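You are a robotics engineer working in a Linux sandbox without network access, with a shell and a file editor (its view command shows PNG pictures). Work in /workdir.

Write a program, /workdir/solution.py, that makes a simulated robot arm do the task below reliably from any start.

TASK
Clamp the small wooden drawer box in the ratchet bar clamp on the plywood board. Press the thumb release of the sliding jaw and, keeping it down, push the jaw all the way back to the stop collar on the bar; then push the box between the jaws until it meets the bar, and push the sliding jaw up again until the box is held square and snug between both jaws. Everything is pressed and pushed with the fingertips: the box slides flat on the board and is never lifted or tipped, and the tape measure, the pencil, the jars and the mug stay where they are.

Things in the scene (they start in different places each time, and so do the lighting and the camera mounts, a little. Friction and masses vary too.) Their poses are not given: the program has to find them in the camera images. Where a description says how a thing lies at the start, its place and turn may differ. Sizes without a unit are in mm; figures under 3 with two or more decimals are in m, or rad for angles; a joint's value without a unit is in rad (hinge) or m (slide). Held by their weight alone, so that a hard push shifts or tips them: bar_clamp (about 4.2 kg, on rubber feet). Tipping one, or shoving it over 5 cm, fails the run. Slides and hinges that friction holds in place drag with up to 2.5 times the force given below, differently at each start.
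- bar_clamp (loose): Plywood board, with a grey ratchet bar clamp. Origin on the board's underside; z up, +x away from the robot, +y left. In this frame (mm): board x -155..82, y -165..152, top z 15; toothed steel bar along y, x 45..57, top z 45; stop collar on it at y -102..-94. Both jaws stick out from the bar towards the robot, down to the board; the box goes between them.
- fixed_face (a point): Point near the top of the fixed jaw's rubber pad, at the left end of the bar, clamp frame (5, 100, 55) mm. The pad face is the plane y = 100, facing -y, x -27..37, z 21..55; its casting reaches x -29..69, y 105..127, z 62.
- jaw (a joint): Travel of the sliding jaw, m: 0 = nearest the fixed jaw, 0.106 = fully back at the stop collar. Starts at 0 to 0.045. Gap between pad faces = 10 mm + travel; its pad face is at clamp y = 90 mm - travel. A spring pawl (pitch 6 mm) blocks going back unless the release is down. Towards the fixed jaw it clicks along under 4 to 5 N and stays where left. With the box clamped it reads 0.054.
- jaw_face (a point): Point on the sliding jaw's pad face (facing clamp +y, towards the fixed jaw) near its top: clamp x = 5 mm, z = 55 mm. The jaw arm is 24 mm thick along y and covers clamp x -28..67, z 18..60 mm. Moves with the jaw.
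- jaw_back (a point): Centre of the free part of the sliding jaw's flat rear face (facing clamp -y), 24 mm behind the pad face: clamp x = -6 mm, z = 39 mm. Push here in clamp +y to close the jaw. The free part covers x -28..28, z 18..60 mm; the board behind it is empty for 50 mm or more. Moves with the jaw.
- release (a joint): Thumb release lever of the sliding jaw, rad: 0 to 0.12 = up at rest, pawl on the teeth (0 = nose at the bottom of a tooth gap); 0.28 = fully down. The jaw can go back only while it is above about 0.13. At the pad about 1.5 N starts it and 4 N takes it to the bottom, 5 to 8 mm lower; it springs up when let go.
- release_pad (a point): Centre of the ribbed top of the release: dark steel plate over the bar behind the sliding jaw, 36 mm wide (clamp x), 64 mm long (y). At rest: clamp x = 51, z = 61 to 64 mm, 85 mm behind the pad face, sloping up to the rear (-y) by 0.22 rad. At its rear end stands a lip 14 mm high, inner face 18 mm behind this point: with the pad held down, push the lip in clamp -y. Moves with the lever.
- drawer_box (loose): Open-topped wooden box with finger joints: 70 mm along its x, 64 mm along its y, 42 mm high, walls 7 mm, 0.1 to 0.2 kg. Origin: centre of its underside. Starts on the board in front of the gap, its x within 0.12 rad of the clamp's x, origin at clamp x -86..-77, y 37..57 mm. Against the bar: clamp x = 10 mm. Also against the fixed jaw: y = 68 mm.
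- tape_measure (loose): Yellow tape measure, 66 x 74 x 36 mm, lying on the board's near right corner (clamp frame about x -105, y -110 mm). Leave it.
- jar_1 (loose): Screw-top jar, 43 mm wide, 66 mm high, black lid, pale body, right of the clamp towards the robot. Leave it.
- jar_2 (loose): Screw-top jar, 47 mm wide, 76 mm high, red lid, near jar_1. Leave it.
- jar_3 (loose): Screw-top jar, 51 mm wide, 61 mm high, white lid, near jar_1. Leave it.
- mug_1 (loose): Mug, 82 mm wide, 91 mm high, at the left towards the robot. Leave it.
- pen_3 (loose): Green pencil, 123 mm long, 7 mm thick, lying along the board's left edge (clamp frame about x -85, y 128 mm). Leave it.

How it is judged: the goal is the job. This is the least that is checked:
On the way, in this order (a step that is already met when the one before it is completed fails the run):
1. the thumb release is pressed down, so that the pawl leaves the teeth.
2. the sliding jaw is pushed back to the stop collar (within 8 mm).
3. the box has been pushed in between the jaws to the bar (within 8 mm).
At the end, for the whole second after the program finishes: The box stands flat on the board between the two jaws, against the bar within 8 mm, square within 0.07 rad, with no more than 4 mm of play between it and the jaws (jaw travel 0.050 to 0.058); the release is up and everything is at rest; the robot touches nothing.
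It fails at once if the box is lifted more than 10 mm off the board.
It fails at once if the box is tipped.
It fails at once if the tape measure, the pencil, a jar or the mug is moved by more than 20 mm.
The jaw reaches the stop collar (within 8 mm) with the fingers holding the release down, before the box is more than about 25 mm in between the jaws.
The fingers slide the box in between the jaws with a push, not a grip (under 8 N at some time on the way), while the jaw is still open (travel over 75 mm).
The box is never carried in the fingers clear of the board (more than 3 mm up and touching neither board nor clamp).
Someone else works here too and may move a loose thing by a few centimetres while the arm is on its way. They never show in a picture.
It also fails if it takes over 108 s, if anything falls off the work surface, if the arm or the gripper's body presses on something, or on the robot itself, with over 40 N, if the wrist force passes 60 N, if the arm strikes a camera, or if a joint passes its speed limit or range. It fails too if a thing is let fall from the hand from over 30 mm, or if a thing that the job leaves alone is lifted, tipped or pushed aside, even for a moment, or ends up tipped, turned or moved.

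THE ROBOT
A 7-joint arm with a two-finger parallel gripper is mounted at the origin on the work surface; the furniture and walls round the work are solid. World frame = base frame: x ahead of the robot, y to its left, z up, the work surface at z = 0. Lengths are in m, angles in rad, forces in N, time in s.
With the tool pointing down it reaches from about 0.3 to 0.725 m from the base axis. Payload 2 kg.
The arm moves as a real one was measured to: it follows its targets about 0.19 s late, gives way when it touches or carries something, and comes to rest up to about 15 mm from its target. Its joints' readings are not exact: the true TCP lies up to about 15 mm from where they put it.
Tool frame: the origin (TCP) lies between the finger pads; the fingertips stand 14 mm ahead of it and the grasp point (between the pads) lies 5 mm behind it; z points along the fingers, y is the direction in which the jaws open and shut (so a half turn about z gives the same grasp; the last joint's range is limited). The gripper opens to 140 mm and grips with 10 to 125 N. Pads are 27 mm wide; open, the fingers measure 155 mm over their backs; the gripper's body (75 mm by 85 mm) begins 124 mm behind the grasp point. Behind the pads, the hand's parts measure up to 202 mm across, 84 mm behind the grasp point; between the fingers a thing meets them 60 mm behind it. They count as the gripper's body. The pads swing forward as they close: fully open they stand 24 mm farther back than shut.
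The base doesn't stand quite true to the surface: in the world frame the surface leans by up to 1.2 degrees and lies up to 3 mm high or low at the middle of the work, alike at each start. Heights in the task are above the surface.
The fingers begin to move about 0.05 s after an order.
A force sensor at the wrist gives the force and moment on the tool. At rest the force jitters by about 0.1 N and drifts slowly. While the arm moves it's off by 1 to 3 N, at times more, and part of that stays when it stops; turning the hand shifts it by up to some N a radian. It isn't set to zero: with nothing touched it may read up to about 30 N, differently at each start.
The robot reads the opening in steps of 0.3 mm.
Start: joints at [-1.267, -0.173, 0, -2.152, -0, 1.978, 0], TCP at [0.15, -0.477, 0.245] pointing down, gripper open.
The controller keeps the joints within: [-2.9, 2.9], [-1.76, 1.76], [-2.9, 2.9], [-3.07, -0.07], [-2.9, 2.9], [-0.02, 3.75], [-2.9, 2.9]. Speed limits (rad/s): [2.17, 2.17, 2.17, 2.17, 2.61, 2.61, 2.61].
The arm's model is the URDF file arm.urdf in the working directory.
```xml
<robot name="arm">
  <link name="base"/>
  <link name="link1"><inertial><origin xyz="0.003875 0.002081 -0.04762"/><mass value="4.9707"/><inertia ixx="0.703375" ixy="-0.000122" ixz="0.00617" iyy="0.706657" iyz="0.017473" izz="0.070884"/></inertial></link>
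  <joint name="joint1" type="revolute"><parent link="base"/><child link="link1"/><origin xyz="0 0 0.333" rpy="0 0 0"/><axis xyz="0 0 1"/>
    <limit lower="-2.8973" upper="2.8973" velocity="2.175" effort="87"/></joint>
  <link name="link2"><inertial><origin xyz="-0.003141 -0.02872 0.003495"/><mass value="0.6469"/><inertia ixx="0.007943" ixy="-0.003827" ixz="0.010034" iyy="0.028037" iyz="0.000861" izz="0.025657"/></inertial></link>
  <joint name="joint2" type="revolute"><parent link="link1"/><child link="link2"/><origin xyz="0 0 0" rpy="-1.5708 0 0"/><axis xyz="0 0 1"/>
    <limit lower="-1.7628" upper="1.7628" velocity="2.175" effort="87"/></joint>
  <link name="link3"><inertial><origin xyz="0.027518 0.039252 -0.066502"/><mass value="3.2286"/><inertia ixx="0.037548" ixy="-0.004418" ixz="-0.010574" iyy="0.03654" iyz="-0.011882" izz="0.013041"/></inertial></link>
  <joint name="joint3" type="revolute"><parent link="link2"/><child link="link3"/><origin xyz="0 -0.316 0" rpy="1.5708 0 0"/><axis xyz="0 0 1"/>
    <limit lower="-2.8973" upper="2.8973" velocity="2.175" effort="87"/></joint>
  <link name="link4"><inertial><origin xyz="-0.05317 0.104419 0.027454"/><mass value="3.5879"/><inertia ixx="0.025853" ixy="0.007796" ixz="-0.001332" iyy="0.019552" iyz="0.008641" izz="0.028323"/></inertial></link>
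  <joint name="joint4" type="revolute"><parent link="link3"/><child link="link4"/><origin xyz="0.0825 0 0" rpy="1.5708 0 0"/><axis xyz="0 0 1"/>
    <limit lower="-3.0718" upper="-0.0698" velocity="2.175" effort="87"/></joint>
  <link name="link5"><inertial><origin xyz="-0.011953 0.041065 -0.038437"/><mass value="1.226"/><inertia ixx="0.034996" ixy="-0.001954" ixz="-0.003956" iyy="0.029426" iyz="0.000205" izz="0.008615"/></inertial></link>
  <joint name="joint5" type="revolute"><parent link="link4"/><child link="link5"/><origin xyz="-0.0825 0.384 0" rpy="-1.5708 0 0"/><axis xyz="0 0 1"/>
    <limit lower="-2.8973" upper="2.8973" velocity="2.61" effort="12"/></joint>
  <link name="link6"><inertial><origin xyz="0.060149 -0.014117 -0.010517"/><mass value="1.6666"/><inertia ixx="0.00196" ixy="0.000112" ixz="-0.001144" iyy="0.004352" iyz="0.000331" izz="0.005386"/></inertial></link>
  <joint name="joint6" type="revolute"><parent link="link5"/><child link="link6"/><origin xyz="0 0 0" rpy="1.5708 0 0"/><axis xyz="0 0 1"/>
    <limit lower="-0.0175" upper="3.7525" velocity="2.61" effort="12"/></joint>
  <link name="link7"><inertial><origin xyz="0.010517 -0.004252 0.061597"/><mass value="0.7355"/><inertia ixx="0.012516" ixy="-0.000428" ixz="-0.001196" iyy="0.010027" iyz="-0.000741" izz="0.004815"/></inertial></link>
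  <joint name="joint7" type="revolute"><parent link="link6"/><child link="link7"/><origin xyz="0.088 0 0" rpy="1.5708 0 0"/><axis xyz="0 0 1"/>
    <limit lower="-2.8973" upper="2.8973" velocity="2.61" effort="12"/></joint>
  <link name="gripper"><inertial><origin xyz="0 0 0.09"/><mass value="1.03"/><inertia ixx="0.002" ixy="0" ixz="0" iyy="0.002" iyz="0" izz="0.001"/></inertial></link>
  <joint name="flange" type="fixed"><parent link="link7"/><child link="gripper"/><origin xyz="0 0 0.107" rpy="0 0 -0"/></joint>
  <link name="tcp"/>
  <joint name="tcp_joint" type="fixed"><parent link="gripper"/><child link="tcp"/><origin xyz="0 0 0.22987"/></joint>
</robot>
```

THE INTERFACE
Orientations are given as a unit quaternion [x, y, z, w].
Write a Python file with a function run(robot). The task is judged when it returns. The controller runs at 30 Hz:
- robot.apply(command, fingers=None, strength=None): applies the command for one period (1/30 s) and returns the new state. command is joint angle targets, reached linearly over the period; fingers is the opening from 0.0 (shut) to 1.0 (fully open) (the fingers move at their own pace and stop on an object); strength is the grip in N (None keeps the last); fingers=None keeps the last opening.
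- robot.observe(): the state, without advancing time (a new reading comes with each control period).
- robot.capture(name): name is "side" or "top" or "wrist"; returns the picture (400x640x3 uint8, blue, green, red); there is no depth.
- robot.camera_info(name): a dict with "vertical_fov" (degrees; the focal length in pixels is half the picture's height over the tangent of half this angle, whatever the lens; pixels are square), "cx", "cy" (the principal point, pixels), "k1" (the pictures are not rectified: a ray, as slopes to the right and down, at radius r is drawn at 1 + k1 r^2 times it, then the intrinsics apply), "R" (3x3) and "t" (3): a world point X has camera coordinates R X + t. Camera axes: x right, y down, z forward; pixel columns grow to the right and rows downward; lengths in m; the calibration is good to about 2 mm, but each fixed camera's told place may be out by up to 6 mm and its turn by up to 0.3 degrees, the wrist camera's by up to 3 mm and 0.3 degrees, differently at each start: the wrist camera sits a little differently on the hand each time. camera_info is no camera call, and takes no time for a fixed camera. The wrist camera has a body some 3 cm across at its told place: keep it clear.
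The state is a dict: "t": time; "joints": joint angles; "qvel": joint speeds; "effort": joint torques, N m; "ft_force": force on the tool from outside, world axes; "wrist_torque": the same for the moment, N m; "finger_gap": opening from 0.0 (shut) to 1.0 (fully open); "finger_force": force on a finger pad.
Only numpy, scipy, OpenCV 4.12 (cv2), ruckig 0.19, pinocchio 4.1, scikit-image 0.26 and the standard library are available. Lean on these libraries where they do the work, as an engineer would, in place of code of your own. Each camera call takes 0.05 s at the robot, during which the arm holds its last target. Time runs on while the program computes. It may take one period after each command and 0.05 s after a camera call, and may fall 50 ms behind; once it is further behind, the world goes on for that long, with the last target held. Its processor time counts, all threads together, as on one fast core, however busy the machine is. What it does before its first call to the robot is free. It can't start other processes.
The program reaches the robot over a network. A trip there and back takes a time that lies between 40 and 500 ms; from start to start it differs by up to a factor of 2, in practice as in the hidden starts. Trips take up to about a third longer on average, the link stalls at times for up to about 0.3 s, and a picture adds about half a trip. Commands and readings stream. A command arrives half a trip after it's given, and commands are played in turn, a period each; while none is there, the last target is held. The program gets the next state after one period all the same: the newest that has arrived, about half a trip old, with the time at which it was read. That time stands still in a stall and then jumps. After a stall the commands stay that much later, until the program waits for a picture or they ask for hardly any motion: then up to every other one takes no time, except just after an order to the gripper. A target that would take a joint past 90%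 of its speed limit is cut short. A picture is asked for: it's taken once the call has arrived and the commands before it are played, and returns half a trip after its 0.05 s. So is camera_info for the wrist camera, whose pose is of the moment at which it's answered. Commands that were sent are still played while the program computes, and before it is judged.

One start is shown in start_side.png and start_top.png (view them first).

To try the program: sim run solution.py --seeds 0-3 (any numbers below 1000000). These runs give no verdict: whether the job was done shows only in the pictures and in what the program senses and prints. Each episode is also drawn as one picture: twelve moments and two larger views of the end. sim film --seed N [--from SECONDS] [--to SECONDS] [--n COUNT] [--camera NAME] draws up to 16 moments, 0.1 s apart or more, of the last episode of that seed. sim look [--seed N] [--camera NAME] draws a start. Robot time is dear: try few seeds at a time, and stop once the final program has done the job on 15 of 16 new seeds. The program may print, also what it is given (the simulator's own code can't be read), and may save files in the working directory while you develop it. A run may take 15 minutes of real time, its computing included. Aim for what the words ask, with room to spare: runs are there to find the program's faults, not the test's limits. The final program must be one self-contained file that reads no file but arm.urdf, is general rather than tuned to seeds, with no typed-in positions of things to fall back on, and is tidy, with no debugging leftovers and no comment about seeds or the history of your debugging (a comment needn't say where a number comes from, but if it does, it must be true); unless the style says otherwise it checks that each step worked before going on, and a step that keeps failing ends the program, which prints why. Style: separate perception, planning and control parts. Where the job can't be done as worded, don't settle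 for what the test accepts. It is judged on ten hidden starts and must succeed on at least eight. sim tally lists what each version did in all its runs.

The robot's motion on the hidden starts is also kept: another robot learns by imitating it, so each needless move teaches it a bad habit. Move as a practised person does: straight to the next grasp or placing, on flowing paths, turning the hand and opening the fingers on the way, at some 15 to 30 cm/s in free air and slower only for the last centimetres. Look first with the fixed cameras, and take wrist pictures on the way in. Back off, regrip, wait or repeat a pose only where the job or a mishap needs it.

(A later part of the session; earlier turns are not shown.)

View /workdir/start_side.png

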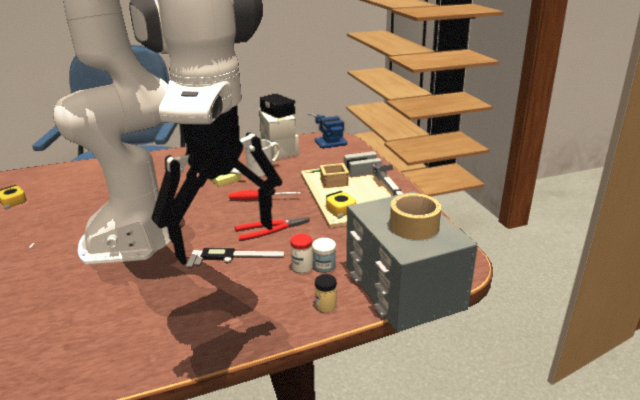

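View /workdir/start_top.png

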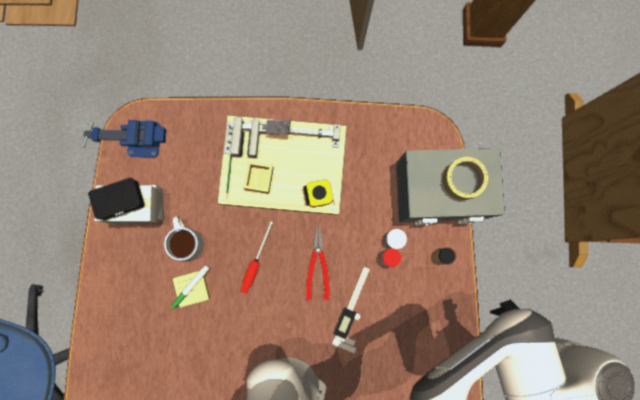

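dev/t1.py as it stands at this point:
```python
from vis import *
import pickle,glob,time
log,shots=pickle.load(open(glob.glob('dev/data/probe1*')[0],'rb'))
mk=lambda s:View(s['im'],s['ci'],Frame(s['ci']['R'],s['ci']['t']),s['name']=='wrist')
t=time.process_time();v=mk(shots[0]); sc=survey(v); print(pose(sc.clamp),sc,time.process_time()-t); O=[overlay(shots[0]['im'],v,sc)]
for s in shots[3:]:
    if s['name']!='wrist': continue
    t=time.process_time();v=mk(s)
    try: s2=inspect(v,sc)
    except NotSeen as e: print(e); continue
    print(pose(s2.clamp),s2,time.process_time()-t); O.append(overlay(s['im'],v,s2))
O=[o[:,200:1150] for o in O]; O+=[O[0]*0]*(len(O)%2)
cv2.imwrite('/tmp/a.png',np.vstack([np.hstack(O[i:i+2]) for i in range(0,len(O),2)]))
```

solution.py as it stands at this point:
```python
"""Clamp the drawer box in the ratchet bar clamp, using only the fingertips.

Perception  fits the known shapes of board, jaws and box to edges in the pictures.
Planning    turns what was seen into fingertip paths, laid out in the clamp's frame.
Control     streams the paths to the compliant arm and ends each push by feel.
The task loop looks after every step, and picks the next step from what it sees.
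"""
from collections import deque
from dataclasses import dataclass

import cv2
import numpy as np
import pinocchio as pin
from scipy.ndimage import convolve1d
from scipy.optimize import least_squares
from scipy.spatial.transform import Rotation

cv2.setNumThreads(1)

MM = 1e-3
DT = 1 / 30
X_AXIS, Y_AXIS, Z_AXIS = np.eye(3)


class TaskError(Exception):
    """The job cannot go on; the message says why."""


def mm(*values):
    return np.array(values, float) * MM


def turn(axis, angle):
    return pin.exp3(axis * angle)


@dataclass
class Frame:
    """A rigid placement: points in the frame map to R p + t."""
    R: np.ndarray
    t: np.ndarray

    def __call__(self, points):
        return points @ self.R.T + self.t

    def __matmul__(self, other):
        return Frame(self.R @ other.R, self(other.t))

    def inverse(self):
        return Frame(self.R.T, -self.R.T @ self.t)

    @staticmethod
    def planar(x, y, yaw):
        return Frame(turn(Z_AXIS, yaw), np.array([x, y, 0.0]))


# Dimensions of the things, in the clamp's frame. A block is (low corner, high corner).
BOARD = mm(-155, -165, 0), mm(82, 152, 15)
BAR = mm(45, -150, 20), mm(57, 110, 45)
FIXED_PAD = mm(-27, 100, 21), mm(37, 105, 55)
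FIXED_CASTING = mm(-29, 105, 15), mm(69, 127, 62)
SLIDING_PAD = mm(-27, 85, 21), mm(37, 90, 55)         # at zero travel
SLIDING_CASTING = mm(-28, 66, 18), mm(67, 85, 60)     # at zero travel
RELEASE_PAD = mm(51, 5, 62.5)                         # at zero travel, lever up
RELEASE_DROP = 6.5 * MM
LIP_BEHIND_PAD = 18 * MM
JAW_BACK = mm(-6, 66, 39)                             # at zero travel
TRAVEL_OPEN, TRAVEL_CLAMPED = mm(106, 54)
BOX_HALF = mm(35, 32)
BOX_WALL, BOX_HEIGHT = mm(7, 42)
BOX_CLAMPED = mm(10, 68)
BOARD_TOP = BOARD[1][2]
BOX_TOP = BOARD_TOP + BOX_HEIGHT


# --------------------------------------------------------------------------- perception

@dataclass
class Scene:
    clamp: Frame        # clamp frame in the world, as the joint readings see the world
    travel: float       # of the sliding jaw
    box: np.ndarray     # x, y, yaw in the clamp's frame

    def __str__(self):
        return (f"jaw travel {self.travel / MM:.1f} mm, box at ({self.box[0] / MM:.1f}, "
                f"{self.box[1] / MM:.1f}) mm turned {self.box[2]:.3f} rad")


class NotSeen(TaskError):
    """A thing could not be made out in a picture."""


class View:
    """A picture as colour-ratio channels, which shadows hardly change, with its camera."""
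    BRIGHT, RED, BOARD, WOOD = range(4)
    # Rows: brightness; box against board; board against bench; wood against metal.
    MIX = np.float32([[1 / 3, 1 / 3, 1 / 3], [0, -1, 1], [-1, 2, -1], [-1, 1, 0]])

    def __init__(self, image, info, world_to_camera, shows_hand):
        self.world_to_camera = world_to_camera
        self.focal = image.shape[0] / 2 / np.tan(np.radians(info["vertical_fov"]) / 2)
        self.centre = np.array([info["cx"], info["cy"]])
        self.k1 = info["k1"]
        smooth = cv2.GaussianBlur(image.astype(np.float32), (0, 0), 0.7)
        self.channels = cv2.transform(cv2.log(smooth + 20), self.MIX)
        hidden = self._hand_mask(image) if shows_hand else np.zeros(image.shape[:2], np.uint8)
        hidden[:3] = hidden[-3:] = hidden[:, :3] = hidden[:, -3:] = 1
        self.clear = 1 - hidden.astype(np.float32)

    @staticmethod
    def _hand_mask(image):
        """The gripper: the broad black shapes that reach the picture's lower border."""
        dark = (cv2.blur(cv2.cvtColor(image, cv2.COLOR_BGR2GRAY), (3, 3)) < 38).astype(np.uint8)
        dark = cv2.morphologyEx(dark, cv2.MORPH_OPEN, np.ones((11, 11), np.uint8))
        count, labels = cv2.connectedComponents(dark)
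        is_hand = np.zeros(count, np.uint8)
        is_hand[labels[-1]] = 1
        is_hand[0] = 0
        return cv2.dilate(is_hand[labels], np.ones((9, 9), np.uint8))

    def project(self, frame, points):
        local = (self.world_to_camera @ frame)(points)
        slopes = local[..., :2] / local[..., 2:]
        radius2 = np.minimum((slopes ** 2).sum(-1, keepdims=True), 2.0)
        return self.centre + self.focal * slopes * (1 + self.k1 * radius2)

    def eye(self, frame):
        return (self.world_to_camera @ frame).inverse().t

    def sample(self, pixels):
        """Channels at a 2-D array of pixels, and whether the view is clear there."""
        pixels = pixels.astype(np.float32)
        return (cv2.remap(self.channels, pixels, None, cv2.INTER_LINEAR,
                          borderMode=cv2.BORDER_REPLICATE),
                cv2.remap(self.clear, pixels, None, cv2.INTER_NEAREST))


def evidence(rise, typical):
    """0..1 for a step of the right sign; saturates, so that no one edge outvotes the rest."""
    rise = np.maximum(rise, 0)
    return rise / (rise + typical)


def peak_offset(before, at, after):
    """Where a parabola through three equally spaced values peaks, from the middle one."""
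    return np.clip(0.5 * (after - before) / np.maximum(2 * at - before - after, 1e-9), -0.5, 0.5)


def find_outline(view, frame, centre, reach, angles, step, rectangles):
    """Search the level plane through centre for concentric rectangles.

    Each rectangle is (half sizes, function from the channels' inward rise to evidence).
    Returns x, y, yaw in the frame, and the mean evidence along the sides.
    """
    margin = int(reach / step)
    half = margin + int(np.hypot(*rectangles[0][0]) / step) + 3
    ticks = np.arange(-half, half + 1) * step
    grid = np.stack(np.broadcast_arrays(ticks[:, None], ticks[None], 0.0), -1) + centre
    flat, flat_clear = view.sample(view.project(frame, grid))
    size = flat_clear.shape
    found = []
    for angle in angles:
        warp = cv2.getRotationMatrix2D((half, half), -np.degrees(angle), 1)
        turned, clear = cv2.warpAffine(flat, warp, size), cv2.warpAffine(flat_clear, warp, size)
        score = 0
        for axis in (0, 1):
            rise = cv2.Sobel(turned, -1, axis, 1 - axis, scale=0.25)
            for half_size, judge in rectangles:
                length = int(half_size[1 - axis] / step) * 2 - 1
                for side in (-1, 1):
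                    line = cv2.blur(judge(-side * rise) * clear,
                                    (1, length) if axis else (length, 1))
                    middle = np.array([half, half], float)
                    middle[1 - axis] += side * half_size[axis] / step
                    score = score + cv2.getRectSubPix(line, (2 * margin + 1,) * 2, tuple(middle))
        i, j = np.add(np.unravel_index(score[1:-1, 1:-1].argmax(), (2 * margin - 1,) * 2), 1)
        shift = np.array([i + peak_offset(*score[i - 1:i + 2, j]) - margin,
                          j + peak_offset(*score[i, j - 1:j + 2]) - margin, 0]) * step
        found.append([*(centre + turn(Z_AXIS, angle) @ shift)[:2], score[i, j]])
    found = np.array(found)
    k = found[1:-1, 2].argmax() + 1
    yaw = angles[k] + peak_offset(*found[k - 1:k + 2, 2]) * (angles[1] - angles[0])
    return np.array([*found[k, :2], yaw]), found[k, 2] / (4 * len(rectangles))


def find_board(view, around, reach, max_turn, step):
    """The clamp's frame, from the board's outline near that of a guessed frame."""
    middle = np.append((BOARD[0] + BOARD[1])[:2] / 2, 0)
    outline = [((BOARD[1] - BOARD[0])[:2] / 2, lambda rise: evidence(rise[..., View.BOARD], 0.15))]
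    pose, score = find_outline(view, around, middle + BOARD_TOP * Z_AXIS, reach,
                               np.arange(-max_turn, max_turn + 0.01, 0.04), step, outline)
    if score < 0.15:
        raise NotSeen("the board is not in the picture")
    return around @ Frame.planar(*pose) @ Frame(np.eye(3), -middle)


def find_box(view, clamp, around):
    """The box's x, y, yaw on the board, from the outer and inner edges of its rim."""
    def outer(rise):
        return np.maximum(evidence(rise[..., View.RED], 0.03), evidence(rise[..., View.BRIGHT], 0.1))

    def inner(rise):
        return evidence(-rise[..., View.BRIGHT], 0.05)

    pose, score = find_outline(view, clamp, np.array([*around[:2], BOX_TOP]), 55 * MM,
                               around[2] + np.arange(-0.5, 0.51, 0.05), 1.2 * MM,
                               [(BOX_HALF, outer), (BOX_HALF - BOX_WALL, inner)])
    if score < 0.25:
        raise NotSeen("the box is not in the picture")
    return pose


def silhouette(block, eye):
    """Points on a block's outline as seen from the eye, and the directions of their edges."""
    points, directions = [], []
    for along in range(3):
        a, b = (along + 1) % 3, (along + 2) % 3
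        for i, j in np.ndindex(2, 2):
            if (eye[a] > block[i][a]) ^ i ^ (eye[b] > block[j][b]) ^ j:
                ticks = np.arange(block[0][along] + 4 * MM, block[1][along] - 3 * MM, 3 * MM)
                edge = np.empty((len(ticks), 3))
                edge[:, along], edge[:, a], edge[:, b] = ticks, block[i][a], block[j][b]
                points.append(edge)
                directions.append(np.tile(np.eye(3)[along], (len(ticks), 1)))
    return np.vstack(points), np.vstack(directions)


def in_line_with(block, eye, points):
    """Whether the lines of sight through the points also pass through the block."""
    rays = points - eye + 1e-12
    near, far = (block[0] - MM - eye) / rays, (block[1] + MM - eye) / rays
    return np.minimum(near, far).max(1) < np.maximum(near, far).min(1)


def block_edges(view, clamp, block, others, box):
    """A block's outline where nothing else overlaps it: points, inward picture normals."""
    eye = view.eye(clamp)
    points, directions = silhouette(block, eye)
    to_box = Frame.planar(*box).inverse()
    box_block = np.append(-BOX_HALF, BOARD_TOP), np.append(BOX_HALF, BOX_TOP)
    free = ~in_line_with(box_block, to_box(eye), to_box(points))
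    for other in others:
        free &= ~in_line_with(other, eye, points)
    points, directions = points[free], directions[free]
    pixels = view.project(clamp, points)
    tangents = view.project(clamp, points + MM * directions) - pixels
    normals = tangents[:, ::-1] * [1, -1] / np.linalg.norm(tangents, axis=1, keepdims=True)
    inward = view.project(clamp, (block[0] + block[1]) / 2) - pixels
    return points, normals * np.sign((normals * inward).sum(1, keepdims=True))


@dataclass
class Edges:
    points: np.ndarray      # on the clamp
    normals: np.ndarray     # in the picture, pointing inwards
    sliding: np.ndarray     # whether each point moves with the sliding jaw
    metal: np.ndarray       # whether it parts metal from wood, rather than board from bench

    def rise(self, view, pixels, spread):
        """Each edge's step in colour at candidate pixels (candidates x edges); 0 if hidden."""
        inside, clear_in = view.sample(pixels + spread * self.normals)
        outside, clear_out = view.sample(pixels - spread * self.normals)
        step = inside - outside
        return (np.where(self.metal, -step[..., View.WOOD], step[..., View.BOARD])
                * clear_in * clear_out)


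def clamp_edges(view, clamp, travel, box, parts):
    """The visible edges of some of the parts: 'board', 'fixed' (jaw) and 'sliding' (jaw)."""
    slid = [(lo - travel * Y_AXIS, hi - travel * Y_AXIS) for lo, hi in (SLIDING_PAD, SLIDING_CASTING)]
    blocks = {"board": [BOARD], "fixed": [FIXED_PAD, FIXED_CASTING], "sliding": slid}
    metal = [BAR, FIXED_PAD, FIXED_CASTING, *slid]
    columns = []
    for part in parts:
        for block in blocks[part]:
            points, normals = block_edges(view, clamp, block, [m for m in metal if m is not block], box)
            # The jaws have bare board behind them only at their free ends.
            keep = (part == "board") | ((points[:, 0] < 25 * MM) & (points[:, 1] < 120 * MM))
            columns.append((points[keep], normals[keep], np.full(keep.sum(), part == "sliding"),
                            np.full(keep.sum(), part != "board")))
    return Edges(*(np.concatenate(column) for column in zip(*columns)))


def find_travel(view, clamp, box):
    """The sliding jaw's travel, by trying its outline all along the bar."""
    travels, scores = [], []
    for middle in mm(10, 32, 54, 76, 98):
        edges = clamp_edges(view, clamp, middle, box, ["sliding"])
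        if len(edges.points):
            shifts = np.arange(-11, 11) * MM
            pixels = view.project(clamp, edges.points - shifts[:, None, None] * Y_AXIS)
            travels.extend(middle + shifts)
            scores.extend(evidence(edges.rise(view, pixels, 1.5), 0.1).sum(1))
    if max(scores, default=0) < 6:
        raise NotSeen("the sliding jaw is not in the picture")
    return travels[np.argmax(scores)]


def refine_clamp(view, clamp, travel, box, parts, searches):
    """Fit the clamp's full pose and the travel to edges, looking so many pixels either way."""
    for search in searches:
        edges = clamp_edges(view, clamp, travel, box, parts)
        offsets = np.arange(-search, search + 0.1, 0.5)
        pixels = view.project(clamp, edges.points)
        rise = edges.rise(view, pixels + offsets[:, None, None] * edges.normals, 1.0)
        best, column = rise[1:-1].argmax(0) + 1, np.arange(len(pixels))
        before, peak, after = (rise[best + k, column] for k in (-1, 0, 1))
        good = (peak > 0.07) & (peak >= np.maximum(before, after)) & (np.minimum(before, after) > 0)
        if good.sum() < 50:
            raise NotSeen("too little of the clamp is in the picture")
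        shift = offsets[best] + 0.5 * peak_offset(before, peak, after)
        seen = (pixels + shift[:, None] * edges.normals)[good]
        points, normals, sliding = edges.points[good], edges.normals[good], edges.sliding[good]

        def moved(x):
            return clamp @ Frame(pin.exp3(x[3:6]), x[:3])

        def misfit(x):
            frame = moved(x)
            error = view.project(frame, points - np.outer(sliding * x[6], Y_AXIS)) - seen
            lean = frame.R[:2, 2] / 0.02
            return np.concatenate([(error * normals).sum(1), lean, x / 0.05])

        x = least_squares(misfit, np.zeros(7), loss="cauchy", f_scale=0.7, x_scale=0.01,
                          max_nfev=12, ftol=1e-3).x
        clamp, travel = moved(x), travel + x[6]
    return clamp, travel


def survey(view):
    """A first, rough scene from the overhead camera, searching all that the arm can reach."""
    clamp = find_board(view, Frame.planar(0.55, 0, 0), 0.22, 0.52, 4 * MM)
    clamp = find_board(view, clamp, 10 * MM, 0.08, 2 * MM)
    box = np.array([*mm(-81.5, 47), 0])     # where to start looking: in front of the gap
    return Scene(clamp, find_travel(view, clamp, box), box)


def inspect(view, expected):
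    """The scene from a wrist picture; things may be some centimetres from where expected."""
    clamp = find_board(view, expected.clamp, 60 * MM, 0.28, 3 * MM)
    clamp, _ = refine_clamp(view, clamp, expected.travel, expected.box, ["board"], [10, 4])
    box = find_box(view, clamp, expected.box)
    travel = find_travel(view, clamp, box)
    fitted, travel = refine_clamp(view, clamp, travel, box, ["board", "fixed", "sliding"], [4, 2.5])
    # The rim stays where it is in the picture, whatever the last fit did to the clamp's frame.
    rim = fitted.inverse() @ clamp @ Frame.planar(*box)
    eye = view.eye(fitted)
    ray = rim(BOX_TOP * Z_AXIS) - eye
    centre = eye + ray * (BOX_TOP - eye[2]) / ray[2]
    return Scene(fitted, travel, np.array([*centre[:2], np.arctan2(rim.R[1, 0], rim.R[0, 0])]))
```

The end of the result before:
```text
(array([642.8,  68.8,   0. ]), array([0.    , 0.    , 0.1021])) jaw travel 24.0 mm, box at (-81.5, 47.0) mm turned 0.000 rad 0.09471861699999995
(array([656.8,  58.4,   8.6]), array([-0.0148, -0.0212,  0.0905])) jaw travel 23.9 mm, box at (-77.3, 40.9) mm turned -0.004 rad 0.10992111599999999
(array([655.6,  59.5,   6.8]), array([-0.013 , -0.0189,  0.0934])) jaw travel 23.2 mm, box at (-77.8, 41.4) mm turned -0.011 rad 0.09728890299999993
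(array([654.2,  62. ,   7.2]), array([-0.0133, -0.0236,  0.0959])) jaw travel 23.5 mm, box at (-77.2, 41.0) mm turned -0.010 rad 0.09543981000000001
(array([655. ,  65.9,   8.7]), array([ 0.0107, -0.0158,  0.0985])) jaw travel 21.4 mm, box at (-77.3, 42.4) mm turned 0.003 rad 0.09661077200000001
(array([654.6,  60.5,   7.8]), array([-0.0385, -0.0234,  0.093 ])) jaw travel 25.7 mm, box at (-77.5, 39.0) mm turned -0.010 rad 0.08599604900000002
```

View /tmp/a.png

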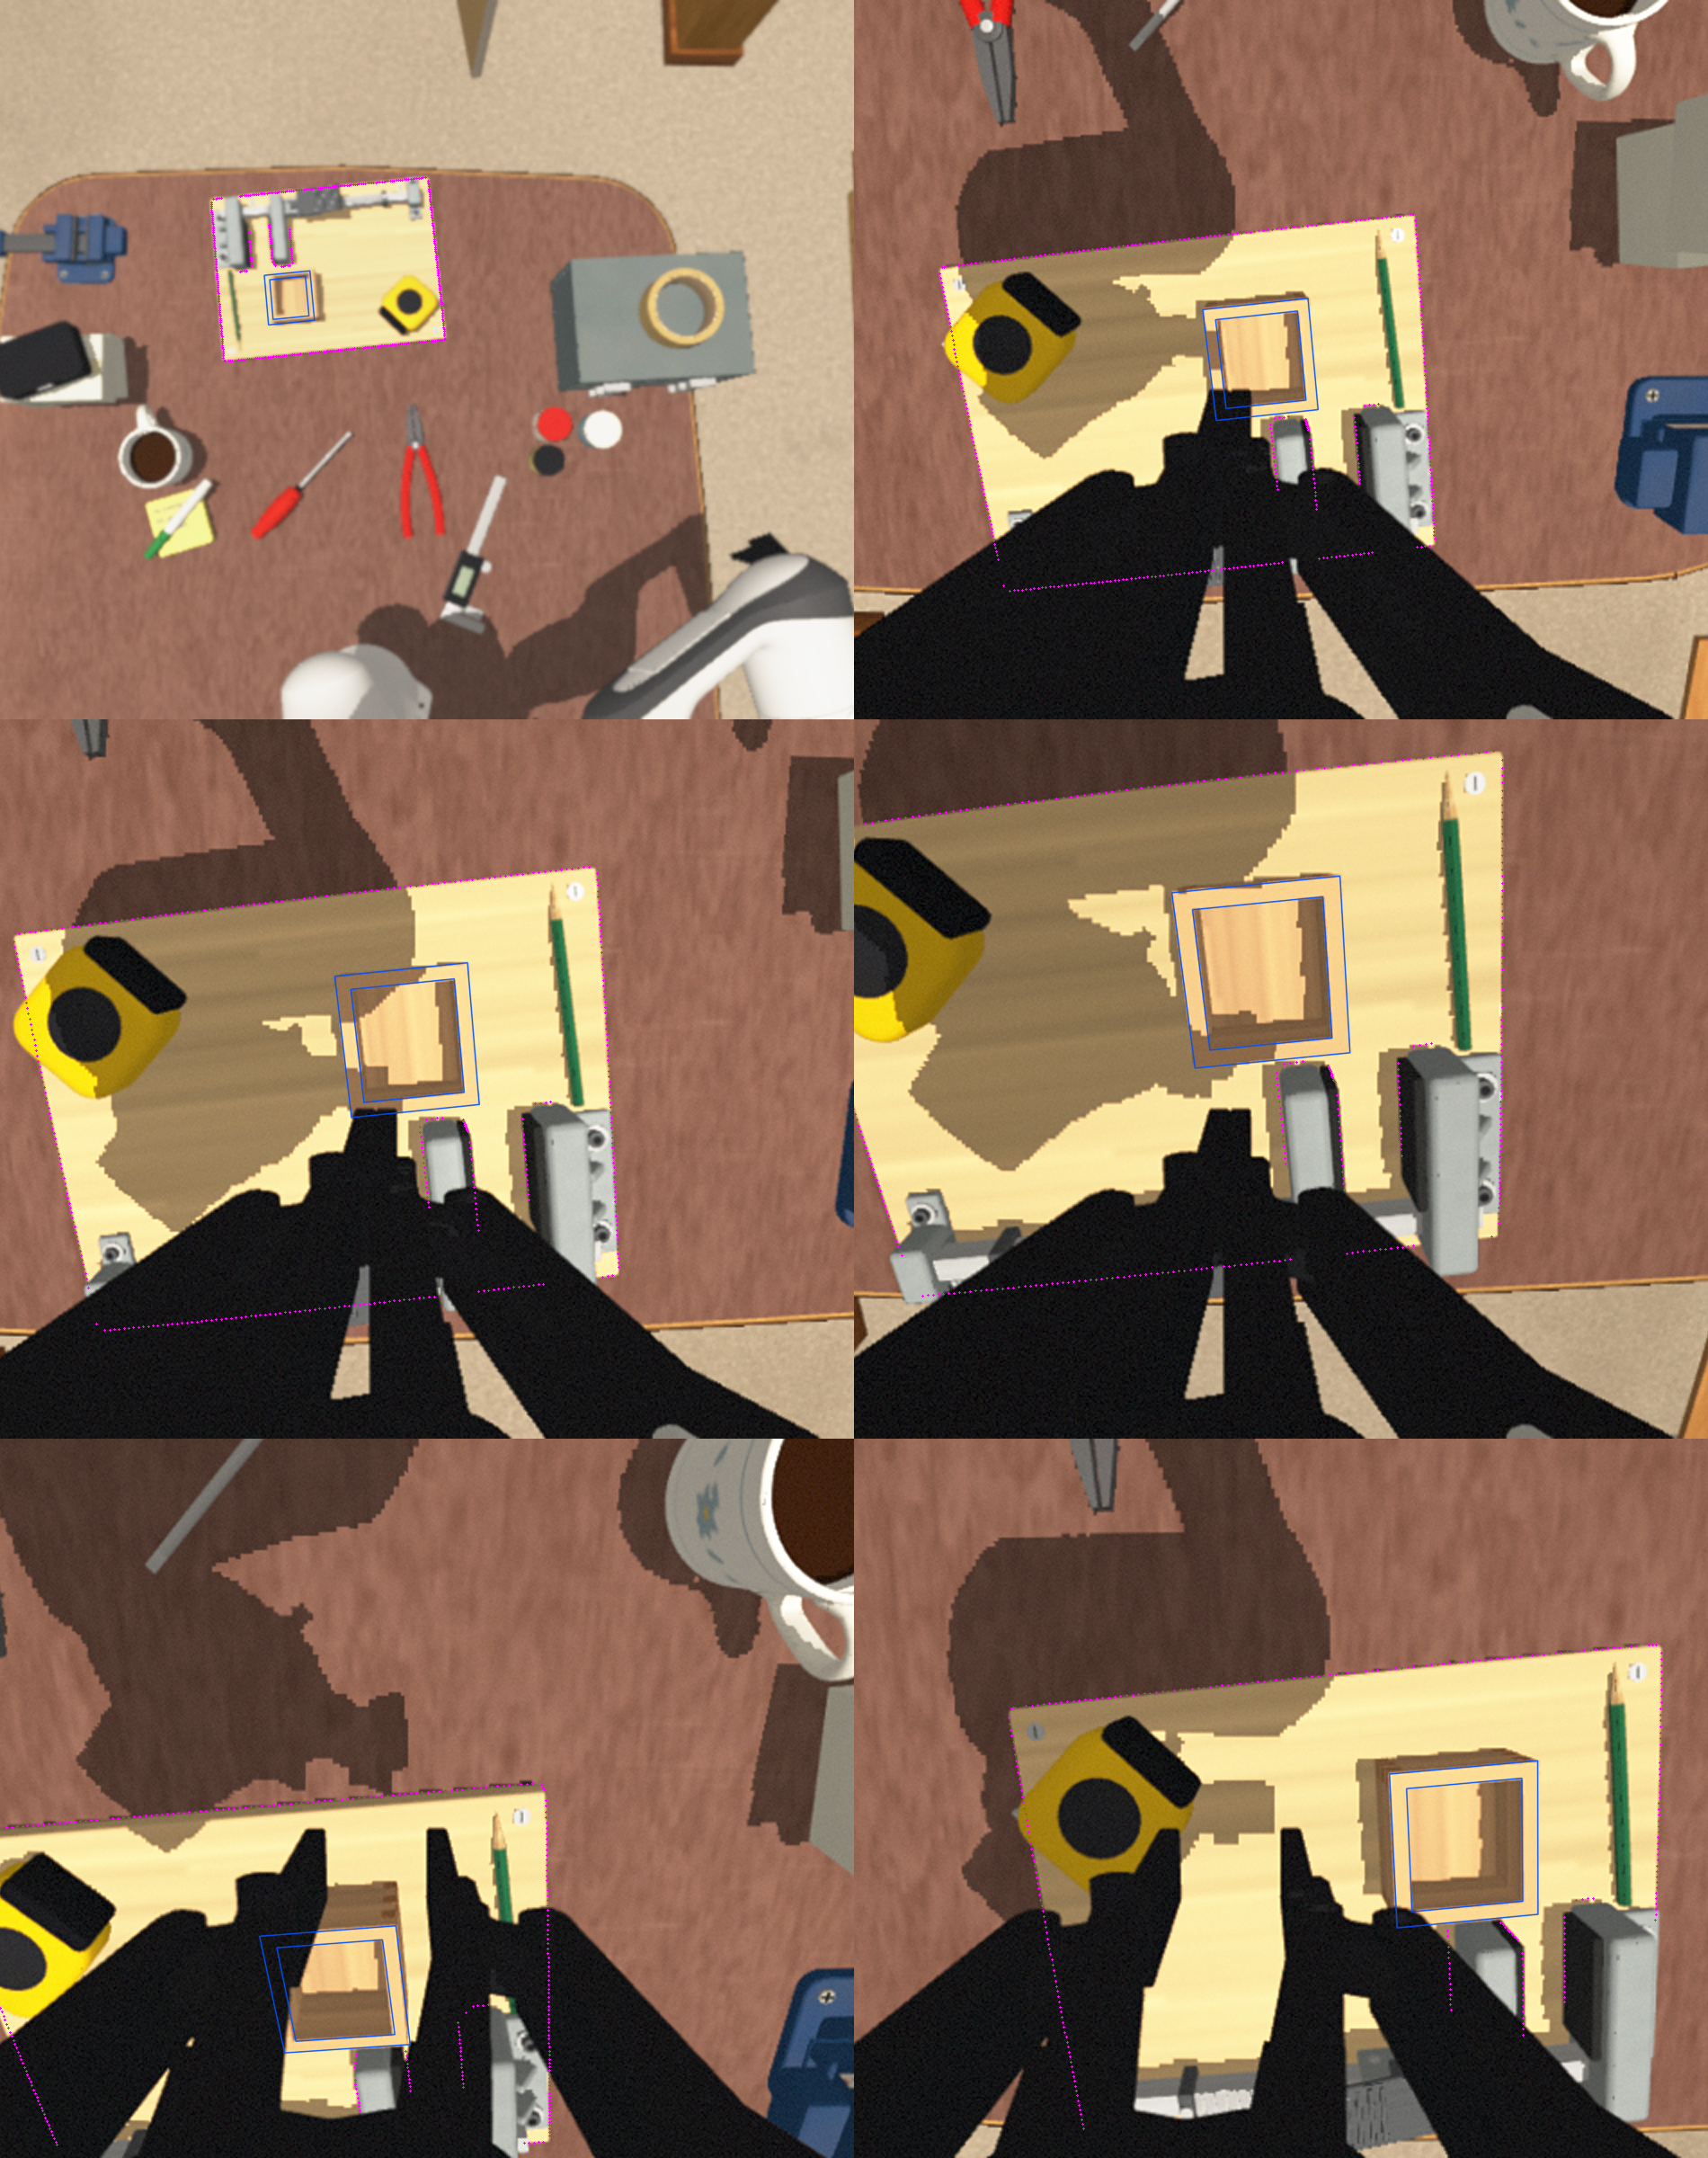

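```bash
cd /workdir; python3 - <<'EOF'
s=open('solution.py').read()
def rep(a,b):
    global s
    assert s.count(a)==1,a
    s=s.replace(a,b)
a=s.index("# Dimensions of the things"); b=s.index("RELEASE_PAD =")
s=s[:a]+'''@dataclass(eq=False)
class Block:
    """An upright cuboid; its edges may be rounded."""
    low: np.ndarray
    high: np.ndarray
    radius: float = 0.0

    def moved(self, shift):
        return Block(self.low + shift, self.high + shift, self.radius)


# Dimensions of the things, in the clamp's frame.
BOARD = Block(mm(-155, -165, 0), mm(82, 152, 15))
BAR = Block(mm(45, -150, 20), mm(57, 110, 45))
FIXED_PAD = Block(mm(-27, 100, 21), mm(37, 105, 55))
FIXED_CASTING = Block(mm(-29, 105, 15), mm(69, 127, 62), 3 * MM)
SLIDING_PAD = Block(mm(-27, 85, 21), mm(37, 90, 55))                # at zero travel
SLIDING_CASTING = Block(mm(-28, 66, 18), mm(67, 85, 60), 3 * MM)    # at zero travel
'''+s[b:]
rep("BOARD_TOP = BOARD[1][2]","BOARD_TOP = BOARD.high[2]")
rep("np.append((BOARD[0] + BOARD[1])[:2] / 2, 0)","np.append((BOARD.low + BOARD.high)[:2] / 2, 0)")
rep("(BOARD[1] - BOARD[0])","(BOARD.high - BOARD.low)")
rep("box: np.ndarray     # x, y, yaw in the clamp's frame","box: np.ndarray     # x, y, yaw in the clamp's frame; None until a wrist picture shows it")
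rep('''def find_box(view, clamp, around):
    """The box's x, y, yaw on the board, from the outer and inner edges of its rim."""''','''def find_box(view, clamp):
    """The box's x, y, yaw, from its rim, anywhere between the jaws or in front of them."""''')
rep('''np.array([*around[:2], BOX_TOP]), 55 * MM,
                               around[2] + np.arange(-0.5, 0.51, 0.05), 1.2 * MM,''','''np.append(mm(-55, 45), BOX_TOP), 75 * MM,
                               np.arange(-0.6, 0.61, 0.05), 1.3 * MM,''')
a=s.index("def silhouette"); b=s.index("@dataclass\nclass Edges")
s=s[:a]+'''def silhouette(block, eye):
    """Points on a block's outline as seen from the eye, with unit vectors into the block."""
    core = block.low + block.radius, block.high - block.radius
    points, directions = [], []
    for along in range(3):
        a, b = (along + 1) % 3, (along + 2) % 3
        for i, j in np.ndindex(2, 2):
            if (eye[a] > core[i][a]) ^ i ^ (eye[b] > core[j][b]) ^ j:
                ticks = np.arange(core[0][along] + 3 * MM, core[1][along] - 2 * MM, 3 * MM)
                edge = np.empty((len(ticks), 3))
                edge[:, along], edge[:, a], edge[:, b] = ticks, core[i][a], core[j][b]
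                points.append(edge)
                directions.append(np.tile(np.eye(3)[along], (len(ticks), 1)))
    points, directions = np.vstack(points), np.vstack(directions)
    inward = np.cross(points - eye, directions)
    inward *= np.sign((inward * ((core[0] + core[1]) / 2 - points)).sum(1, keepdims=True))
    inward /= np.linalg.norm(inward, axis=1, keepdims=True)
    return points - block.radius * inward, inward


def in_line_with(block, eye, points):
    """Whether the lines of sight through the points also pass through the block."""
    rays = points - eye + 1e-12
    near, far = (block.low - MM - eye) / rays, (block.high + MM - eye) / rays
    return np.minimum(near, far).max(1) < np.maximum(near, far).min(1)


def block_edges(view, clamp, block, others, box):
    """A block's outline where nothing else overlaps it: points, inward picture normals."""
    eye = view.eye(clamp)
    points, inward = silhouette(block, eye)
    free = ~np.any([in_line_with(other, eye, points) for other in others], 0)
    if box is not None:
        to_box = Frame.planar(*box).inverse()
        body = Block(np.append(-BOX_HALF, BOARD_TOP), np.append(BOX_HALF, BOX_TOP))
        free &= ~in_line_with(body, to_box(eye), to_box(points))
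    points, inward = points[free], inward[free]
    along = view.project(clamp, points + MM * np.cross(inward, points - eye))
    tangents = along - view.project(clamp, points)
    return points, tangents[:, ::-1] * [-1, 1] / np.linalg.norm(tangents, axis=1, keepdims=True)


'''+s[b:]
rep("[(lo - travel * Y_AXIS, hi - travel * Y_AXIS) for lo, hi in (SLIDING_PAD, SLIDING_CASTING)]","[block.moved(-travel * Y_AXIS) for block in (SLIDING_PAD, SLIDING_CASTING)]")
rep('''    box = np.array([*mm(-81.5, 47), 0])     # where to start looking: in front of the gap
    return Scene(clamp, find_travel(view, clamp, box), box)''','''    return Scene(clamp, find_travel(view, clamp, None), None)''')
rep("expected.travel, expected.box, [","expected.travel, None, [")
rep("find_box(view, clamp, expected.box)","find_box(view, clamp)")
s+='''

class Cameras:
    """Takes pictures. The wrist camera's place on the hand is asked for once, at rest."""

    def __init__(self, robot, arm):
        self.robot, self.arm = robot, arm
        self.wrist_info = robot.camera_info("wrist")
        self.tool_to_camera = self._placement(self.wrist_info) @ arm.tool_now()

    @staticmethod
    def _placement(info):
        return Frame(np.array(info["R"]), np.array(info["t"]))

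    def overhead(self):
        info = self.robot.camera_info("top")
        return View(self.robot.capture("top"), info, self._placement(info), shows_hand=False)

    def wrist(self):
        image = self.robot.capture("wrist")
        world_to_camera = self.tool_to_camera @ self.arm.tool_now().inverse()
        return View(image, self.wrist_info, world_to_camera, shows_hand=True)


# ----------------------------------------------------------------------------- planning

# A setpoint is one vector, so that paths blend all its parts alike: the point between the
# fingertips, the hand's turn from pointing straight down, the opening, the force to exert.
TIP, TURN, OPENING, FORCE = slice(0, 3), slice(3, 6), 6, slice(7, 10)
POINTING_DOWN = np.diag([1.0, -1.0, -1.0])
TIP_HALF = mm(13.5, 7.5)        # of the shut fingertips, along tool x and y
FAST, NEAR, SLOW, PUSHING = 0.27, 0.16, 0.06, 0.07      # m/s
STANDOFF = 14 * MM              # the fingertips come down this far from the face to be pushed
LEAN = 0.14                     # the tips lead the hand, so that they alone touch, low down
PUSH_HEIGHT = BOARD_TOP + 18 * MM
CLEAR_HEIGHT = 95 * MM          # of the tips: above everything on the board
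BOX_OPENING = 30 / 140          # two tips set apart keep the box square
LANE = mm(28, 58)               # the box's y from which it clears both open jaws
PRESS_FORCE = 7.5               # N on the release


@dataclass
class Stroke:
    """A push that ends against a stop. Legs are (setpoint, speed)."""
    approach: list          # legs up to the first touch
    legs: list              # legs from there to the stop
    direction: np.ndarray
    drag: float             # N expected while sliding
    limit: float            # N never to exceed
    retreat: list           # legs that take the fingers clear again


def setpoint(clamp, tip, lean=(0, 0), opening=0.0, press=0.0):
    """A setpoint from clamp coordinates; lean is how far the tips lead in x and y (rad)."""
    hand = clamp.R @ pin.exp3(np.array([lean[1], -lean[0], 0.0]))
    return np.concatenate([clamp(np.array(tip)), pin.log3(hand), [opening], -press * clamp.R[:, 2]])


def blend(start, legs):
    """Sample straight legs at the control rate, then round off corners, start and stop."""
    times, knots = [0.0], [start]
    for knot, speed in legs:
        change = knot - knots[-1]
        times.append(times[-1] + max(np.linalg.norm(change[TIP]) / speed,
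                                     np.linalg.norm(change[TURN]) / 0.8,
                                     np.linalg.norm(change[FORCE]) / 35, 1e-3))
        knots.append(knot)
    window = np.hanning(15)[1:-1]
    ticks = np.arange(-6, np.ceil(times[-1] / DT) + 7) * DT
    path = np.column_stack([np.interp(ticks, times, part) for part in np.transpose(knots)])
    return convolve1d(path, window / window.sum(), axis=0, mode="nearest")


def plan_arrival(start, scene):
    """Across the bench, above all that stands on it, to a first close view."""
    view = setpoint(scene.clamp, [-30 * MM, RELEASE_PAD[1] - scene.travel - 15 * MM, 160 * MM])
    via = view + (start - view) * 0.17 / np.linalg.norm((start - view)[TIP])
    via[2], via[OPENING] = max(start[2], 0.25), 0.0
    return [(via, FAST), (view, FAST)]


def plan_open_jaw(scene):
    """Press the release, and push its lip until the jaw meets the collar."""
    def at(y, z, press=0.0):
        return setpoint(scene.clamp, [RELEASE_PAD[0], y, z], (LEAN, 0), press=press)

    start = RELEASE_PAD[1] - scene.travel
    end = RELEASE_PAD[1] - TRAVEL_OPEN - LIP_BEHIND_PAD + TIP_HALF[1]
    down = RELEASE_PAD[2] - RELEASE_DROP + LEAN * TIP_HALF[0]
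    approach = [(at(start, CLEAR_HEIGHT + 5 * MM), FAST), (at(start, down + 18 * MM), NEAR),
                (at(start, down + 3 * MM), SLOW), (at(start, down, PRESS_FORCE), SLOW)]
    retreat = [(at(end, down + 3 * MM), SLOW), (at(end, CLEAR_HEIGHT + 5 * MM), NEAR),
               (setpoint(scene.clamp, [-30 * MM, 22 * MM, 125 * MM]), FAST)]
    return Stroke(approach, [(at(end, down, PRESS_FORCE), PUSHING)], -scene.clamp.R[:, 1],
                  3.0, 20.0, retreat)


def box_heel(box):
    """The middle of the box's rear face. Pushed square, the box lines up behind it."""
    return Frame.planar(*box)(-BOX_HALF[0] * X_AXIS)[:2]


def plan_push_box(scene):
    """Push the box's rear face with both fingertips, until the box meets the bar."""
    def at(x, y, z):
        return setpoint(scene.clamp, [x - TIP_HALF[0], y, z], (LEAN, 0), BOX_OPENING)

    x, y = box_heel(scene.box)
    x -= abs(np.tan(scene.box[2])) * 22 * MM
    lane, end = np.clip(y, *LANE), BOX_CLAMPED[0] - BOX_HALF[0]
    approach = [(at(x - STANDOFF, y, CLEAR_HEIGHT), FAST), (at(x - STANDOFF, y, PUSH_HEIGHT), NEAR),
                (at(x, y, PUSH_HEIGHT), PUSHING)]
    legs = [(at(min(x + 20 * MM, end), lane, PUSH_HEIGHT), PUSHING),
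            (at(end, lane, PUSH_HEIGHT), PUSHING)]
    retreat = [(at(end - 10 * MM, lane, PUSH_HEIGHT + 5 * MM), SLOW),
               (at(end - 12 * MM, lane, CLEAR_HEIGHT), NEAR),
               (setpoint(scene.clamp, [-20 * MM, JAW_BACK[1] - scene.travel - 25 * MM, 120 * MM]), FAST)]
    return Stroke(approach, legs, scene.clamp.R[:, 0], 1.0, 7.0, retreat)


def plan_line_up_box(scene):
    """Bring a displaced box back in front of the gap, pushing a side wall from within."""
    x, y = scene.box[:2]
    side = np.sign(LANE.mean() - y)
    end = LANE.mean() + side * (BOX_HALF[1] - BOX_WALL - TIP_HALF[1])

    def at(y, z):
        return setpoint(scene.clamp, [x, y, z], (0, side * LEAN / 2))

    low = PUSH_HEIGHT + 4 * MM
    return [(at(y, CLEAR_HEIGHT), FAST), (at(y, low), NEAR / 2), (at(end, low), SLOW),
            (at(end - side * 12 * MM, low), SLOW), (at(end - side * 12 * MM, CLEAR_HEIGHT), NEAR),
            (setpoint(scene.clamp, [-30 * MM, 22 * MM, 125 * MM]), FAST)]


def plan_close_jaw(scene):
    """Push the sliding jaw's rear face until the box is held."""
    def at(y, z):
        return setpoint(scene.clamp, [JAW_BACK[0], y - TIP_HALF[1], z], (0, LEAN))

    start, end, low = JAW_BACK[1] - scene.travel, JAW_BACK[1] - TRAVEL_CLAMPED, JAW_BACK[2] - 3 * MM
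    approach = [(at(start - STANDOFF, CLEAR_HEIGHT), FAST), (at(start - STANDOFF, low), NEAR),
                (at(start, low), SLOW)]
    retreat = [(at(end - 10 * MM, low + 5 * MM), SLOW), (at(end - 14 * MM, CLEAR_HEIGHT), NEAR),
               (setpoint(scene.clamp, [-15 * MM, end - 30 * MM, 130 * MM]), FAST)]
    return Stroke(approach, [(at(end, low), SLOW)], scene.clamp.R[:, 1], 5.0, 22.0, retreat)


# ------------------------------------------------------------------------------ control

class Arm:
    """Follows setpoints, feeding forward what the soft, sticky arm needs to keep up."""
    FINGERTIP = 14 * MM * Z_AXIS
    GRIP = 60.0
    # The arm's springs, dampers and friction, fitted to its joint torques in free motion.
    JOINT_STIFFNESS = np.diag([40.0, 30, 50, 25, 35, 25, 10])
    JOINT_DAMPING = np.diag([4.0, 6, 5, 5, 3, 2, 1])
    FLANGE_STIFFNESS = np.diag([400.0] * 3 + [15.0] * 3)
    FLANGE_DAMPING = np.diag([37.0] * 3 + [2.0] * 3)
    FRICTION = np.array([0.72, 0.85, 0.55, 0.92, 1.08, 0.58, 0.38])
    FRICTION_BUILDUP = 0.003    # rad of travel over which friction is taken to reverse

    def __init__(self, robot):
        self.robot = robot
        self.model = pin.buildModelFromUrdf("arm.urdf")
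        self.data = self.model.createData()
        self.tcp, self.flange = self.model.getFrameId("tcp"), self.model.getFrameId("gripper")
        self.state = robot.observe()
        self.q, self.speed, self.slip = np.array(self.state["joints"]), np.zeros(7), np.zeros(7)
        tool = self._tool(self.q)
        self.setpoint = np.concatenate([tool(self.FINGERTIP), pin.log3(tool.R @ POINTING_DOWN),
                                        [self.state["finger_gap"]], np.zeros(3)])
        self.tare()

    def _tool(self, q):
        pin.framesForwardKinematics(self.model, self.data, np.asarray(q))
        pose = self.data.oMf[self.tcp]
        return Frame(pose.rotation.copy(), pose.translation.copy())

    def _jacobian(self, q, frame):
        return pin.computeFrameJacobian(self.model, self.data, q, frame, pin.LOCAL_WORLD_ALIGNED)

    def tool_now(self):
        self.state = self.robot.observe()
        return self._tool(self.state["joints"])

    def tip(self):
        return self._tool(self.state["joints"])(self.FINGERTIP)

    def tare(self):
        self.force_zero = np.array(self.state["ft_force"])

    def exerted(self):
        """The force with which the fingers push on things."""
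        return self.force_zero - self.state["ft_force"]

    def _solve(self, rotation, position):
        q = self.q.copy()
        for _ in range(3):
            tool = self._tool(q)
            error = np.concatenate([position - tool.t, pin.log3(rotation @ tool.R.T)])
            jacobian = self._jacobian(q, self.tcp)
            q += jacobian.T @ np.linalg.solve(jacobian @ jacobian.T + 1e-5 * np.eye(6), error)
        inside = (q > self.model.lowerPositionLimit + 0.1) & (q < self.model.upperPositionLimit - 0.1)
        if not inside.all() or np.abs(q - self.q).max() > 1.7 * DT:
            raise TaskError("the clamp lies out of the arm's reach")
        return q

    def step(self, target):
        rotation = pin.exp3(target[TURN]) @ POINTING_DOWN
        lever = rotation @ self.FINGERTIP
        q = self._solve(rotation, target[TIP] - lever)
        speed = (q - self.q) / DT
        self.slip += (np.sign(speed) - self.slip) * -np.expm1(-np.abs(q - self.q) / self.FRICTION_BUILDUP)
        flange = self._jacobian(q, self.flange)
        wrench = np.concatenate([target[FORCE], np.cross(lever, target[FORCE])])
        torque = (pin.rnea(self.model, self.data, q, speed, (speed - self.speed) / DT).copy()
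                  - pin.computeGeneralizedGravity(self.model, self.data, q)
                  + (self.JOINT_DAMPING + flange.T @ self.FLANGE_DAMPING @ flange) @ speed
                  + self.FRICTION * self.slip + self._jacobian(q, self.tcp).T @ wrench)
        stiffness = self.JOINT_STIFFNESS + flange.T @ self.FLANGE_STIFFNESS @ flange
        self.state = self.robot.apply(q + np.linalg.solve(stiffness, torque),
                                      fingers=float(np.clip(target[OPENING], 0, 1)), strength=self.GRIP)
        self.q, self.speed, self.setpoint = q, speed, target.copy()

    def move(self, legs):
        for target in blend(self.setpoint, legs):
            self.step(target)
        for _ in range(3):
            self.step(self.setpoint)

    def push(self, stroke):
        """Carry out a stroke up to its stop. Returns whether the stop was felt where expected."""
        direction, goal = stroke.direction, stroke.legs[-1][0][TIP]
        length = (goal - stroke.approach[-1][0][TIP]) @ direction
        touch = len(blend(self.setpoint, stroke.approach)) - 7
        drag, lead = stroke.drag, 0.0
        for index, target in enumerate(blend(self.setpoint, stroke.approach + stroke.legs)):
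            if index >= touch:
                if 5 * MM < (goal - self.tip()) @ direction < length - 3 * MM:
                    drag += 0.12 * (self.exerted() @ direction - drag)
                lead += 0.25 * (np.clip(drag, 0, stroke.limit - 4) - lead)
            self.step(self._loaded(target, lead * direction))
        history = deque(maxlen=9)
        wanted = lead + 4
        for index in range(150):
            lead += np.clip(wanted - lead, -0.5, 0.5)
            self.step(self._loaded(target, lead * direction))
            history.append((self.state["t"], (goal - self.tip()) @ direction))
            (then, was), (now, left) = history[0], history[-1]
            stalled = now - then > 0.18 and abs(was - left) < 0.6 * MM
            if stalled and left < 7 * MM and self.exerted() @ direction > lead - 2.5:
                return True
            if left < -15 * MM:
                return False
            if index % 30 == 29:
                wanted = min(wanted + 3, stroke.limit)
        return False

    @staticmethod
    def _loaded(target, force):
        target = target.copy()
        target[FORCE] += force
        return target


# --------------------------------------------------------------------------------- task

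def look(arm, cameras, expected):
    """Inspect the scene from where the hand is; if that shows too little, from higher up."""
    for tries_left in (2, 1, 0):
        try:
            scene = inspect(cameras.wrist(), expected)
            arm.tare()
            return scene
        except NotSeen:
            if not tries_left:
                raise
            higher = arm.setpoint.copy()
            higher[TIP] += expected.clamp.R @ mm(0, -20, 50)
            arm.move([(higher, FAST)])


def next_step(scene):
    """The name of the step that the scene calls for, or None when the job is done."""
    jaw_open = scene.travel > TRAVEL_OPEN - 8 * MM
    at_bar = scene.box[0] > BOX_CLAMPED[0] - 5.5 * MM
    snug = scene.travel < TRAVEL_CLAMPED + 3 * MM
    if at_bar and snug and abs(scene.box[2]) < 0.05:
        return None
    if at_bar and not snug:
        return "close the jaw"
    if not jaw_open:
        return "open the jaw"
    in_front = scene.box[0] + BOX_HALF[0] < FIXED_CASTING.low[0]
    if in_front and not LANE[0] - 5 * MM < box_heel(scene.box)[1] < LANE[1] + 5 * MM:
        return "line up the box"
    return "push the box in"


def do_job(robot):
    strokes = {"open the jaw": plan_open_jaw, "push the box in": plan_push_box,
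               "close the jaw": plan_close_jaw}
    arm = Arm(robot)
    cameras = Cameras(robot, arm)
    scene = survey(cameras.overhead())
    arm.move(plan_arrival(arm.setpoint, scene))
    done = []
    while True:
        scene = look(arm, cameras, scene)
        step = next_step(scene)
        print(f"{arm.state['t']:5.1f} s: {scene} -> {step or 'done'}")
        if step is None:
            return
        if done.count(step) == 3 or arm.state["t"] > 92:
            raise TaskError(f"could not {step}: {scene}")
        done.append(step)
        if step in strokes:
            stroke = strokes[step](scene)
            if not arm.push(stroke):
                print("the stop was not felt where it was expected")
            arm.move(stroke.retreat)
        else:
            arm.move(plan_line_up_box(scene))


def run(robot):
    try:
        do_job(robot)
    except TaskError as error:
        print(f"Stopped: {error}")
'''
s=s.replace("from scipy.spatial.transform import Rotation\n","")
open('solution.py','w').write(s)
EOF
cat > dev/hook.py <<'EOF'

# ---- development logging
import pickle as _pk, time as _tm, os as _os
_LOG=dict(steps=[],shots=[],views=[])
_step=Arm.step
def _s(self,target):
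    _step(self,target); _LOG['steps'].append(dict(target=target.copy(),q=self.q.copy(),s=self.state,tip=self.tip(),F=self.exerted(),cmd=_LOG.get('cmd')))
Arm.step=_s
_vi=View.__init__
def _v(self,image,info,w2c,shows_hand):
    _vi(self,image,info,w2c,shows_hand); _LOG['views'].append(dict(im=image,info=info,R=w2c.R,t=w2c.t,hand=shows_hand,n=len(_LOG['steps'])))
View.__init__=_v
_in=inspect
def inspect(view,e):
    sc=_in(view,e); _LOG['views'][-1]['scene']=(sc.clamp.R,sc.clamp.t,sc.travel,sc.box); return sc
class _P:
    def __init__(s,r): s.r=r
    def __getattr__(s,k): return getattr(s.r,k)
    def apply(s,c,**k): _LOG['cmd']=np.array(c); return s.r.apply(c,**k)
_run=run
def run(robot):
    try: _run(_P(robot))
    finally:
        name='dev/data/run_%d.pkl'%(_tm.time_ns()//1000%10**12)
        import hashlib; name='dev/data/run_%s_%s.pkl'%(TAG,hashlib.md5(_LOG['views'][0]['im'].tobytes()).hexdigest()[:6])
        _pk.dump(_LOG,open(name,'wb')); print(name)
EOF
cat > dev/go.sh <<'EOF'
#!/bin/bash
# go.sh tag seeds [extra.py]
cd /workdir; (cat solution.py; echo "TAG='$1'"; cat dev/hook.py $3) > dev/logged.py; sim run dev/logged.py --seeds $2
EOF
chmod +x dev/go.sh; OPENBLAS_NUM_THREADS=1 python3 - <<'EOF'
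import sys; sys.path.insert(0,'dev')
import re
s=open('dev/t1.py').read().replace("print(pose(sc.clamp),sc,","print(pose(sc.clamp),sc.travel,").replace("O=[overlay(shots[0]['im'],v,sc)]","O=[]")
open('dev/t1.py','w').write(s); exec(s)
EOF
```

```text
(array([642.8,  68.8,   0. ]), array([0.    , 0.    , 0.1021])) 0.024 0.08300664599999996
(array([656.8,  58.4,   8.5]), array([-0.0159, -0.0209,  0.0904])) jaw travel 24.3 mm, box at (-77.3, 40.7) mm turned -0.009 rad 0.114959743
(array([655.6,  59.6,   6.8]), array([-0.0141, -0.0194,  0.0935])) jaw travel 23.4 mm, box at (-78.0, 41.4) mm turned -0.009 rad 0.12190973100000002
(array([654.3,  62. ,   7.2]), array([-0.0124, -0.0228,  0.096 ])) jaw travel 23.4 mm, box at (-77.2, 41.0) mm turned -0.010 rad 0.10973654700000002
(array([654.3,  65.4,  10.6]), array([ 0.004 , -0.0153,  0.0969])) jaw travel 21.6 mm, box at (-78.2, 42.5) mm turned -0.003 rad 0.11365717100000006
(array([654.7,  60.4,   7.8]), array([-0.0377, -0.0238,  0.0931])) jaw travel 25.7 mm, box at (-77.5, 39.1) mm turned -0.012 rad 0.11713500600000004
```

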